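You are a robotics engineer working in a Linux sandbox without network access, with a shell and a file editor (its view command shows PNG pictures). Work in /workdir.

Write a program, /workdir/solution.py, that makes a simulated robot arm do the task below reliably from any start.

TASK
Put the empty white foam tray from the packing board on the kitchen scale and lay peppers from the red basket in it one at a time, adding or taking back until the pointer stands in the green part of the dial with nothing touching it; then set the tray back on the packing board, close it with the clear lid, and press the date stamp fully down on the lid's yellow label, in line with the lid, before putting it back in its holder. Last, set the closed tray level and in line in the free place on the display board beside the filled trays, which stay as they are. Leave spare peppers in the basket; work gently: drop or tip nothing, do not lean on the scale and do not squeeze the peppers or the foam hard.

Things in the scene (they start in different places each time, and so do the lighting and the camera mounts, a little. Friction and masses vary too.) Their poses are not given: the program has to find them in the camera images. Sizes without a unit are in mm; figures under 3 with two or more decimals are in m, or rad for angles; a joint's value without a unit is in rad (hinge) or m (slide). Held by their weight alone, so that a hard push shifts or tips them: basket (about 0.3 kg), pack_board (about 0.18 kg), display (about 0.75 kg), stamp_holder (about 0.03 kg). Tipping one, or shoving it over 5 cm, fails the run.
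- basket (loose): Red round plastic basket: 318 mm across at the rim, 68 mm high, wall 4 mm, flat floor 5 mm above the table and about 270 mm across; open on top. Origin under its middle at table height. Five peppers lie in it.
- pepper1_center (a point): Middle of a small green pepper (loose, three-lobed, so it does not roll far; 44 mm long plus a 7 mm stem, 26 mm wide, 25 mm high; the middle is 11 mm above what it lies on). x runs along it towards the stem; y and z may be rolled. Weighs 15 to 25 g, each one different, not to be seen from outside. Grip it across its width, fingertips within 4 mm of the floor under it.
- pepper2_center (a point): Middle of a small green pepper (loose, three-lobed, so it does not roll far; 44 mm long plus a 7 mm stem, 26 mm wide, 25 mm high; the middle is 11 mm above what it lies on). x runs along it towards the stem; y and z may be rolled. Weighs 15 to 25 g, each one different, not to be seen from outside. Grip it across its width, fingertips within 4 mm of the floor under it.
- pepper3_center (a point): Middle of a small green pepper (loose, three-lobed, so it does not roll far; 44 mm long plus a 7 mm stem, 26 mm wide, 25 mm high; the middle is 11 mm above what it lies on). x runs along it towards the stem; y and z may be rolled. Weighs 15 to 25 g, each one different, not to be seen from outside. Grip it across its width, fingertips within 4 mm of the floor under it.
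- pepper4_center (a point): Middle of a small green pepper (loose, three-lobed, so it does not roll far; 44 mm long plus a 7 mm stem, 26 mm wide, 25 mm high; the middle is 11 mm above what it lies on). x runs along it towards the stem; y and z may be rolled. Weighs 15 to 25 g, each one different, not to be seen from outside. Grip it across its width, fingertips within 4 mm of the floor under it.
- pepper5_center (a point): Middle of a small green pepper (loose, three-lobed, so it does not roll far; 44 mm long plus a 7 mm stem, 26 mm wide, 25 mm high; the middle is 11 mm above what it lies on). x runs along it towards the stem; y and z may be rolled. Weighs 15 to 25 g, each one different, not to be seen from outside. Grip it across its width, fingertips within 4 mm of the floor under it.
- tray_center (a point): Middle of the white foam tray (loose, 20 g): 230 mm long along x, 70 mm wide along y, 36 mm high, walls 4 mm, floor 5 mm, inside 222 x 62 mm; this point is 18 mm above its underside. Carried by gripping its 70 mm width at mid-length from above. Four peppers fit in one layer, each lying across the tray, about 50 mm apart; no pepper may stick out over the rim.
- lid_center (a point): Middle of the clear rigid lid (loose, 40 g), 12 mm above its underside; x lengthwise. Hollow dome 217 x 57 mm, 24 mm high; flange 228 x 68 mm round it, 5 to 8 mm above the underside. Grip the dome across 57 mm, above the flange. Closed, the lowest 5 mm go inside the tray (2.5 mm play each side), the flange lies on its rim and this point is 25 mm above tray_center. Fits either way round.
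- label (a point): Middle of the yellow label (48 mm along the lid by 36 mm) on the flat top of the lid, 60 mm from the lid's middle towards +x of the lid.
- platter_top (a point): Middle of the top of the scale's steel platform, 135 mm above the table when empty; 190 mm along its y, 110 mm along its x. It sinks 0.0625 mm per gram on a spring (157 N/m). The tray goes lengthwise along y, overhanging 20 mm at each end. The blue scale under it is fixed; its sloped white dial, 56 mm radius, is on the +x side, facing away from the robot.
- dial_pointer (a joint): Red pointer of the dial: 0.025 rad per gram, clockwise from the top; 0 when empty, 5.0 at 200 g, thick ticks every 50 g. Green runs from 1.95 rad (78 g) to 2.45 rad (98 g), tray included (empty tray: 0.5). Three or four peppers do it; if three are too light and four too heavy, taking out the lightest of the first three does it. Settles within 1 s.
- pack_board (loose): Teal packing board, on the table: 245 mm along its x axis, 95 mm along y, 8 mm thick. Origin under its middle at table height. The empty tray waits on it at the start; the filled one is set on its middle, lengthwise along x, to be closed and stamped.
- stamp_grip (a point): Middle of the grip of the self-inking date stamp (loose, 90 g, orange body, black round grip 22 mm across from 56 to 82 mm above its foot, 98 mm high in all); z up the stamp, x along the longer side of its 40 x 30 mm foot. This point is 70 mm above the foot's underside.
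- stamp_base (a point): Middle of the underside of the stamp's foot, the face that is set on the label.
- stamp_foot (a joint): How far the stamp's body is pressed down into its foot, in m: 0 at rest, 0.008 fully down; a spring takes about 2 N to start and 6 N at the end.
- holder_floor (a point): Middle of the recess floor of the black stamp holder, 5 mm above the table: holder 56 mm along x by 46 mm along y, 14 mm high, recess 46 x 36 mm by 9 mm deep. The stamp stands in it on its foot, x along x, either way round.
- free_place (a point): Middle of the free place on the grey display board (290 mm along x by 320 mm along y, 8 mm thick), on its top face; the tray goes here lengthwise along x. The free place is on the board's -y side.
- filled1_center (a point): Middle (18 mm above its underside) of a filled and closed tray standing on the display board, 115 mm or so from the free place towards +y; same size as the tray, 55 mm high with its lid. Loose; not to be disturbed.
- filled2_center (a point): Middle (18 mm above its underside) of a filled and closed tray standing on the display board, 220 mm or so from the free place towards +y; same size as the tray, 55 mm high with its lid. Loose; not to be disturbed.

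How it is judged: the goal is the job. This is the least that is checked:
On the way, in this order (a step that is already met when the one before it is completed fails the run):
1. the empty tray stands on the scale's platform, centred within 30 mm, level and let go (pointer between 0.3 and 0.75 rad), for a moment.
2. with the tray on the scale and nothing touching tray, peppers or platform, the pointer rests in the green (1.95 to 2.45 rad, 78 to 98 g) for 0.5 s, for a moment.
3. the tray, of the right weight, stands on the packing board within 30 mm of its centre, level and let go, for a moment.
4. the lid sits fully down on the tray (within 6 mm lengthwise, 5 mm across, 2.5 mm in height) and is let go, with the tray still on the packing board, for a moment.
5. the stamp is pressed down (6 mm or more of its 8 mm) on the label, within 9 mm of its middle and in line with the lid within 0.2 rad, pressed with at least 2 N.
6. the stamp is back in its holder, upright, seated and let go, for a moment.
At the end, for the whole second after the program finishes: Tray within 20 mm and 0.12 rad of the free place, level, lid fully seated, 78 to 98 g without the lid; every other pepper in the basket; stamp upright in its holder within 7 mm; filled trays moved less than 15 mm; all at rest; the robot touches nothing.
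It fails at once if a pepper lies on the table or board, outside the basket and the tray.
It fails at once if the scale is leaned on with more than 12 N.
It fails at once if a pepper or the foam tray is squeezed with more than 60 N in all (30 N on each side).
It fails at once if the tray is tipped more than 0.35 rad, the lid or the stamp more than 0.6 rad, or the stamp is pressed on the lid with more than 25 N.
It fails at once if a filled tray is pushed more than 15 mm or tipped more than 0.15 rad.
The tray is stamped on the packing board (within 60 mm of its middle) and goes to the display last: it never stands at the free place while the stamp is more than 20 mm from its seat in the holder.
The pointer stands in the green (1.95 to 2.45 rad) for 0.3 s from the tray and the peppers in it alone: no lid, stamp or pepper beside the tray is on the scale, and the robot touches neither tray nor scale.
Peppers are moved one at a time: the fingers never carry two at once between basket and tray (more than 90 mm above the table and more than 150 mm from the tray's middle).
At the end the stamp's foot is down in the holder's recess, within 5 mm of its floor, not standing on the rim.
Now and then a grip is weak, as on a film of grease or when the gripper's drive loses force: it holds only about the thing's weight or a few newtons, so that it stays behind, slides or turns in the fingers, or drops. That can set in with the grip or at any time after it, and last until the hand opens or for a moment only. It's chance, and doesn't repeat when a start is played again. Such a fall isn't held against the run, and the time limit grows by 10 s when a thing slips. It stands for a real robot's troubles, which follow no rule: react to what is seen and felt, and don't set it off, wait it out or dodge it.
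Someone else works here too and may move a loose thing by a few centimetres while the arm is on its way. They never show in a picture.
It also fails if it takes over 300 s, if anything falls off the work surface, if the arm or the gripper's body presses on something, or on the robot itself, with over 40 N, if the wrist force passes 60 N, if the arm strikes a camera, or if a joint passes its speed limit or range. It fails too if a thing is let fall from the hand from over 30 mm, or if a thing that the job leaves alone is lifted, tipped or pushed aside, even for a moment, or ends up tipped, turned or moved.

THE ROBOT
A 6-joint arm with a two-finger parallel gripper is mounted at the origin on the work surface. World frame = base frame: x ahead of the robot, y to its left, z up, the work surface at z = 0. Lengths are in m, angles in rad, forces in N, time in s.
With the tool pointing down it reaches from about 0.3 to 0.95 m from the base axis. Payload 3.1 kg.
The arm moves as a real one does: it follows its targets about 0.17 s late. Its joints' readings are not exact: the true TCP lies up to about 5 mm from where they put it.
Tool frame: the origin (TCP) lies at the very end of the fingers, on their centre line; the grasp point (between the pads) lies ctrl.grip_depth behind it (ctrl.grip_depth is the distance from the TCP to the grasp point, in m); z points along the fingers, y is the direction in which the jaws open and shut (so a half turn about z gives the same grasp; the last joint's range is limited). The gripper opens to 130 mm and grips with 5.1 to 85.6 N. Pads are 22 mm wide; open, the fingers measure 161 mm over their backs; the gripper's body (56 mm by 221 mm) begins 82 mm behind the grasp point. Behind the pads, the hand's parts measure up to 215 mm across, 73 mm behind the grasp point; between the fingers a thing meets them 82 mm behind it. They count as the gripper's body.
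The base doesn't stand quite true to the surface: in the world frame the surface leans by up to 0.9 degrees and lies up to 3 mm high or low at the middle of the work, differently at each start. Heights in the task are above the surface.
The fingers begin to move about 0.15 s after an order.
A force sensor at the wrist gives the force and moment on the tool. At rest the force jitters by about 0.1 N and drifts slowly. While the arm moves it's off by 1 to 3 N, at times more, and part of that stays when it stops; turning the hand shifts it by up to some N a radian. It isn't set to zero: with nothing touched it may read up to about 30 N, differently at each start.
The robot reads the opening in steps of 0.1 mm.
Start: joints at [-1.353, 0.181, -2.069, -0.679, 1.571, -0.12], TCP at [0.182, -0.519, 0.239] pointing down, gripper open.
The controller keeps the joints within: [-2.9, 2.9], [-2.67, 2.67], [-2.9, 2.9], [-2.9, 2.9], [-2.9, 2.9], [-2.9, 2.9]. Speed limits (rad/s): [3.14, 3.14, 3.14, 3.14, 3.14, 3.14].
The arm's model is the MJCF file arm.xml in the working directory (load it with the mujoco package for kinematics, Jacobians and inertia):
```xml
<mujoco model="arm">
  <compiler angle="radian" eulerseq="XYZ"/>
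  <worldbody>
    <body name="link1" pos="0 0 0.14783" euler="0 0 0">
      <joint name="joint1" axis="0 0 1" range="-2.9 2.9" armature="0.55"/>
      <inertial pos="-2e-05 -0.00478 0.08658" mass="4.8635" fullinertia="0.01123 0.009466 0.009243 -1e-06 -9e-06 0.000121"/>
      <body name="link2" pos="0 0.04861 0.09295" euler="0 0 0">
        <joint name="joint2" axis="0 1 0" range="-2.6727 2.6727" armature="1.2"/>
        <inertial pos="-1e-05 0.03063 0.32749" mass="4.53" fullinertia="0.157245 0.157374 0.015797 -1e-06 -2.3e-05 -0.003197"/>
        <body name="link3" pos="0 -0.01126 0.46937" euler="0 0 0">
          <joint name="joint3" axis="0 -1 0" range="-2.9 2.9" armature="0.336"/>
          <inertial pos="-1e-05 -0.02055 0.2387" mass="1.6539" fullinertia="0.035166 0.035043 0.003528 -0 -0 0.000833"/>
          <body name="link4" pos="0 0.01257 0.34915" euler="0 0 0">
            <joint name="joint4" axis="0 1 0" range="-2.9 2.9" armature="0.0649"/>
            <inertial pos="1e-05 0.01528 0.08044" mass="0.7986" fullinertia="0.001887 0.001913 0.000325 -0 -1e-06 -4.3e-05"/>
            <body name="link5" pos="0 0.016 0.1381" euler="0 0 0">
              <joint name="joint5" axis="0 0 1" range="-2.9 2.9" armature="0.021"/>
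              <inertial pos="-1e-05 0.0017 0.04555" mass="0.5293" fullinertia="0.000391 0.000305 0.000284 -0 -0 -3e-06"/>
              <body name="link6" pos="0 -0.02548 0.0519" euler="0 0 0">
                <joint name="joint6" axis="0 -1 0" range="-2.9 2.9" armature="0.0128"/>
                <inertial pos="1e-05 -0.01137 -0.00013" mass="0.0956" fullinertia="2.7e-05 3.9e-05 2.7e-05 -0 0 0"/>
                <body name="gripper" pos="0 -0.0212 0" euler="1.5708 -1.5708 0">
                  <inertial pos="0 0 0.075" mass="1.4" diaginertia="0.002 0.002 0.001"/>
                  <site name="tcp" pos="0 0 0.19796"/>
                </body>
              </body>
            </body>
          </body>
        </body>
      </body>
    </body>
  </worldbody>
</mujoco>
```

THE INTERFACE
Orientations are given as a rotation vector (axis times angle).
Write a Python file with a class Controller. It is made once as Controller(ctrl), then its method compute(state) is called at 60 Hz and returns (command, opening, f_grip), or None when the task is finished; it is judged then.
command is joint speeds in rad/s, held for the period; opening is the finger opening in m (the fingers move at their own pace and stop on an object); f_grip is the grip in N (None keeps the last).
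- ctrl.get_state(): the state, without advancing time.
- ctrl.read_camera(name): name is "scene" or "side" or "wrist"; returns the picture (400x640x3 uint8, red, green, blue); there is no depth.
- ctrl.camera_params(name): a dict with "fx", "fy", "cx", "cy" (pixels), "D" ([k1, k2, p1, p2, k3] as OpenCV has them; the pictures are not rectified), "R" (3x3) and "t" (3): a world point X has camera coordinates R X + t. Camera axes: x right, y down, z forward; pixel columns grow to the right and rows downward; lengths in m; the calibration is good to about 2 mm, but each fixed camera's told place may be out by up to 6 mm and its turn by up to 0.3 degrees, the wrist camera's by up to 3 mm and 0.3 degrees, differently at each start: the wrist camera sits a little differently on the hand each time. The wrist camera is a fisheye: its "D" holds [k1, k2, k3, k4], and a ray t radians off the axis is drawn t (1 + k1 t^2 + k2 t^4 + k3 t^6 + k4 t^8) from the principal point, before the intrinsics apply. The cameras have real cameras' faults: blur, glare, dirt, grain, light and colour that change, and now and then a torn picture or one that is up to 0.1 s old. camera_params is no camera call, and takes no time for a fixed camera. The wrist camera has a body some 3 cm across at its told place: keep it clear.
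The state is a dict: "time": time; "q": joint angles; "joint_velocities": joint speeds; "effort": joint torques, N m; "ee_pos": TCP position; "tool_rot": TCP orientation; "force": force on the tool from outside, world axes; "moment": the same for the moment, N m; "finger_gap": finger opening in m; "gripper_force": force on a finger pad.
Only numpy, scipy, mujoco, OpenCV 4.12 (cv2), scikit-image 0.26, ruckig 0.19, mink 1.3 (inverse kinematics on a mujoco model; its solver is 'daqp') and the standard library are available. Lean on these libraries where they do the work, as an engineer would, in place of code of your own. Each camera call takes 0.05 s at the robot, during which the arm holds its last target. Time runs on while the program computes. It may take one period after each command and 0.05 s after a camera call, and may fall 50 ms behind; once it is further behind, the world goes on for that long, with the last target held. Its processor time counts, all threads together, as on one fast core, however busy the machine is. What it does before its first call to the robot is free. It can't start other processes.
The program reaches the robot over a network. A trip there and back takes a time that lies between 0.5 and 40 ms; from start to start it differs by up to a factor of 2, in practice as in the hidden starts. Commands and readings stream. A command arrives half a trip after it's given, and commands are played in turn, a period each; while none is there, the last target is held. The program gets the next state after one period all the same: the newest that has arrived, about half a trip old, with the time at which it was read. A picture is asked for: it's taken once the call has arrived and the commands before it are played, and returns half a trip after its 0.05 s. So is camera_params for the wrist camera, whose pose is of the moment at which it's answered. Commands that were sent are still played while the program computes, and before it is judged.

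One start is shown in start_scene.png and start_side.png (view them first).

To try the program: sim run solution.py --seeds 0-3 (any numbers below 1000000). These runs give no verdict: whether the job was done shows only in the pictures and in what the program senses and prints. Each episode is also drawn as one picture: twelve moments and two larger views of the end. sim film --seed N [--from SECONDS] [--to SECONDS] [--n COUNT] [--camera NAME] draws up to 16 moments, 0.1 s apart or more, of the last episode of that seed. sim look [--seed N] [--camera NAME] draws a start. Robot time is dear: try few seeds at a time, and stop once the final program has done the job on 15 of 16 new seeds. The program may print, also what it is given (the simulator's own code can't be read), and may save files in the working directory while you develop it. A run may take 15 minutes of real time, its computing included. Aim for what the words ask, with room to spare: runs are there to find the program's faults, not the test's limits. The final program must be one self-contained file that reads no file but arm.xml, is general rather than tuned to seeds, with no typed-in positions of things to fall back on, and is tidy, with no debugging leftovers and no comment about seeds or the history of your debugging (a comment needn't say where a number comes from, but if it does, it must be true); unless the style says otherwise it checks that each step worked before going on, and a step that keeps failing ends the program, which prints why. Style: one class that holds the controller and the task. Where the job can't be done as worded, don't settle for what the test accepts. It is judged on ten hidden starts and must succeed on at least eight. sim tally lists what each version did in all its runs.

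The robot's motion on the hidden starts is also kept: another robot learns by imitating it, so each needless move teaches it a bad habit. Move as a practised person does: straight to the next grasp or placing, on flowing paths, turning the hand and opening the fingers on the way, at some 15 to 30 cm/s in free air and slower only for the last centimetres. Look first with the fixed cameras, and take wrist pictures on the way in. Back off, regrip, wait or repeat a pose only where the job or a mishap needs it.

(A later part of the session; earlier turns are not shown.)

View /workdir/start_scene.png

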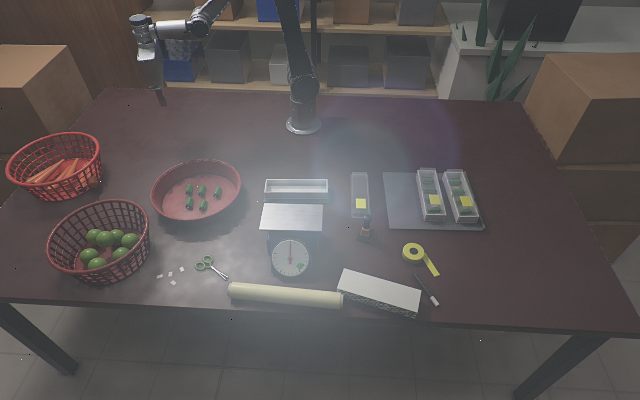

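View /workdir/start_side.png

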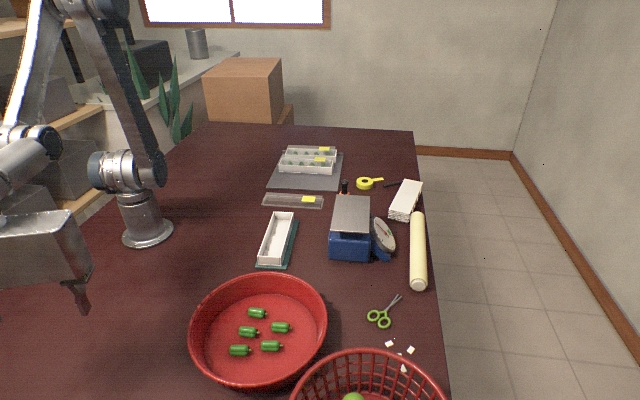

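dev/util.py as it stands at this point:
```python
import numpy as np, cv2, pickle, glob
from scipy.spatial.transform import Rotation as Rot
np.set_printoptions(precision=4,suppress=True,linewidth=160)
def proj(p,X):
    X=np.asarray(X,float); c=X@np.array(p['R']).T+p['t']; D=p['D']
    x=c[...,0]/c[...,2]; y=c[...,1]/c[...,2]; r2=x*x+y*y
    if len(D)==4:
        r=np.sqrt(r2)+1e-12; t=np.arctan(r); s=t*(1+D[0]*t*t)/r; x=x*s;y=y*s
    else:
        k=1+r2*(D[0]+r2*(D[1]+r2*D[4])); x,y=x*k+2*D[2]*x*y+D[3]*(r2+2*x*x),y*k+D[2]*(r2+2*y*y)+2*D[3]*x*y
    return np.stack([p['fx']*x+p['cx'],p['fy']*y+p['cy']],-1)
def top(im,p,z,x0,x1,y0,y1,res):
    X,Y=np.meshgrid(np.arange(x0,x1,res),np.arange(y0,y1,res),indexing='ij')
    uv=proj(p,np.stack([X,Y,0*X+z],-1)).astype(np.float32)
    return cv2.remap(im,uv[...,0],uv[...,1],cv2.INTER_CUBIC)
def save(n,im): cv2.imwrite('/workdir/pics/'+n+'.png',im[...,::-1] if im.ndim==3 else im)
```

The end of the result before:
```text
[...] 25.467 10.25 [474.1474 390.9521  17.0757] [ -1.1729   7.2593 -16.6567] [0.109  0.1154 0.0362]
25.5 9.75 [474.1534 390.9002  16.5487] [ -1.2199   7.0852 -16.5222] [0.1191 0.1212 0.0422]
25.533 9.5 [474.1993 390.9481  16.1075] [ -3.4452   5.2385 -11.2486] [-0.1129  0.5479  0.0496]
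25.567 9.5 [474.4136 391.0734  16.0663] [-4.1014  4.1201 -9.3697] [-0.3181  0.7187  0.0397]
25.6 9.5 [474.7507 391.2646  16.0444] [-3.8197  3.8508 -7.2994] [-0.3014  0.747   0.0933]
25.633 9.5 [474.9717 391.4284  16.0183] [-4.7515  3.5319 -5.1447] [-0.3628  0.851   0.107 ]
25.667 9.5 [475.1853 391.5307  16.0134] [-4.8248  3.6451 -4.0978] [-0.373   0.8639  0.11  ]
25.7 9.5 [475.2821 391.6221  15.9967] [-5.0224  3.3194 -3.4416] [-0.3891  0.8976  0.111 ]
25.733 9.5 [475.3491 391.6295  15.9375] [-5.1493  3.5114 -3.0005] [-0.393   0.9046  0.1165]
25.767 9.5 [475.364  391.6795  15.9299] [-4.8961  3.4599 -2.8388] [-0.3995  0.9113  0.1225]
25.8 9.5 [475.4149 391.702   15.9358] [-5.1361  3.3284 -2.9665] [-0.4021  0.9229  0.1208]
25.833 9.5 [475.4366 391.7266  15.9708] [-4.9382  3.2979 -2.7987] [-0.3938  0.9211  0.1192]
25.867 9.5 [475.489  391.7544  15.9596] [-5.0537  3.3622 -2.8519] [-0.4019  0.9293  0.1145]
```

```bash
cd /workdir/dev; python -c "
from util import *
rows=[]
for k,f in enumerate(sorted(glob.glob('../data/s1_*'))):
    log,pics=pickle.load(open(f,'rb')); P={p['tag']:p for p in pics}
    print(P['start']['st']['q'],P['start']['st2']['q'],[log[i]['q'] for i in (3,6,9)])
    def cr(t,u,v,r=70): 
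        im=cv2.getRectSubPix(P[t]['im'],(2*r,2*r),(u,v)); im=(255*(im/180.).clip(0,1)**.7).astype(np.uint8); return cv2.resize(im,(480,480),interpolation=cv2.INTER_CUBIC)
    rows.append(np.hstack([[cr('lidA2',335,215),cr('disp',520,225),cr('lidB2',290,130),cr('basket2',300,270)],[cr('lidB2',285,240),cr('dial',75,225),cr('lidA2',315,70),cr('tray',460,270)],[cr('lidB2',290,250),cr('dial',75,225),cr('lidA2',315,85),cr('lidB',295,220)]][k]))
save('a',np.vstack(rows))
"
```

View /workdir/pics/a.png

```text
[-1.3546  0.1849 -2.0735 -0.6769  1.5683 -0.1201] [-1.3546  0.1848 -2.0734 -0.6768  1.5683 -0.1201] [array([-1.3546,  0.1849, -2.0735, -0.6768,  1.5682, -0.1201]), array([-1.3546,  0.1849, -2.0741, -0.6797,  1.5687, -0.1201]), array([-1.3546,  0.1843, -2.076 , -0.6853,  1.57  , -0.1201])]
[-1.3531  0.1808 -2.0734 -0.6768  1.5733 -0.12  ] [-1.3532  0.1808 -2.0735 -0.6768  1.5733 -0.1201] [array([-1.3532,  0.1808, -2.0735, -0.6768,  1.5733, -0.1201]), array([-1.3532,  0.1807, -2.0736, -0.6778,  1.573 , -0.1201]), array([-1.3532,  0.1803, -2.074 , -0.6817,  1.5718, -0.12  ])]
[-1.3517  0.1848 -2.0734 -0.6769  1.5733 -0.1201] [-1.3516  0.1847 -2.0734 -0.677   1.5733 -0.1201] [array([-1.3516,  0.1848, -2.0735, -0.677 ,  1.5733, -0.1201]), array([-1.3516,  0.1848, -2.074 , -0.6797,  1.573 , -0.1201]), array([-1.3516,  0.1843, -2.0757, -0.6852,  1.5718, -0.12  ])]
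```

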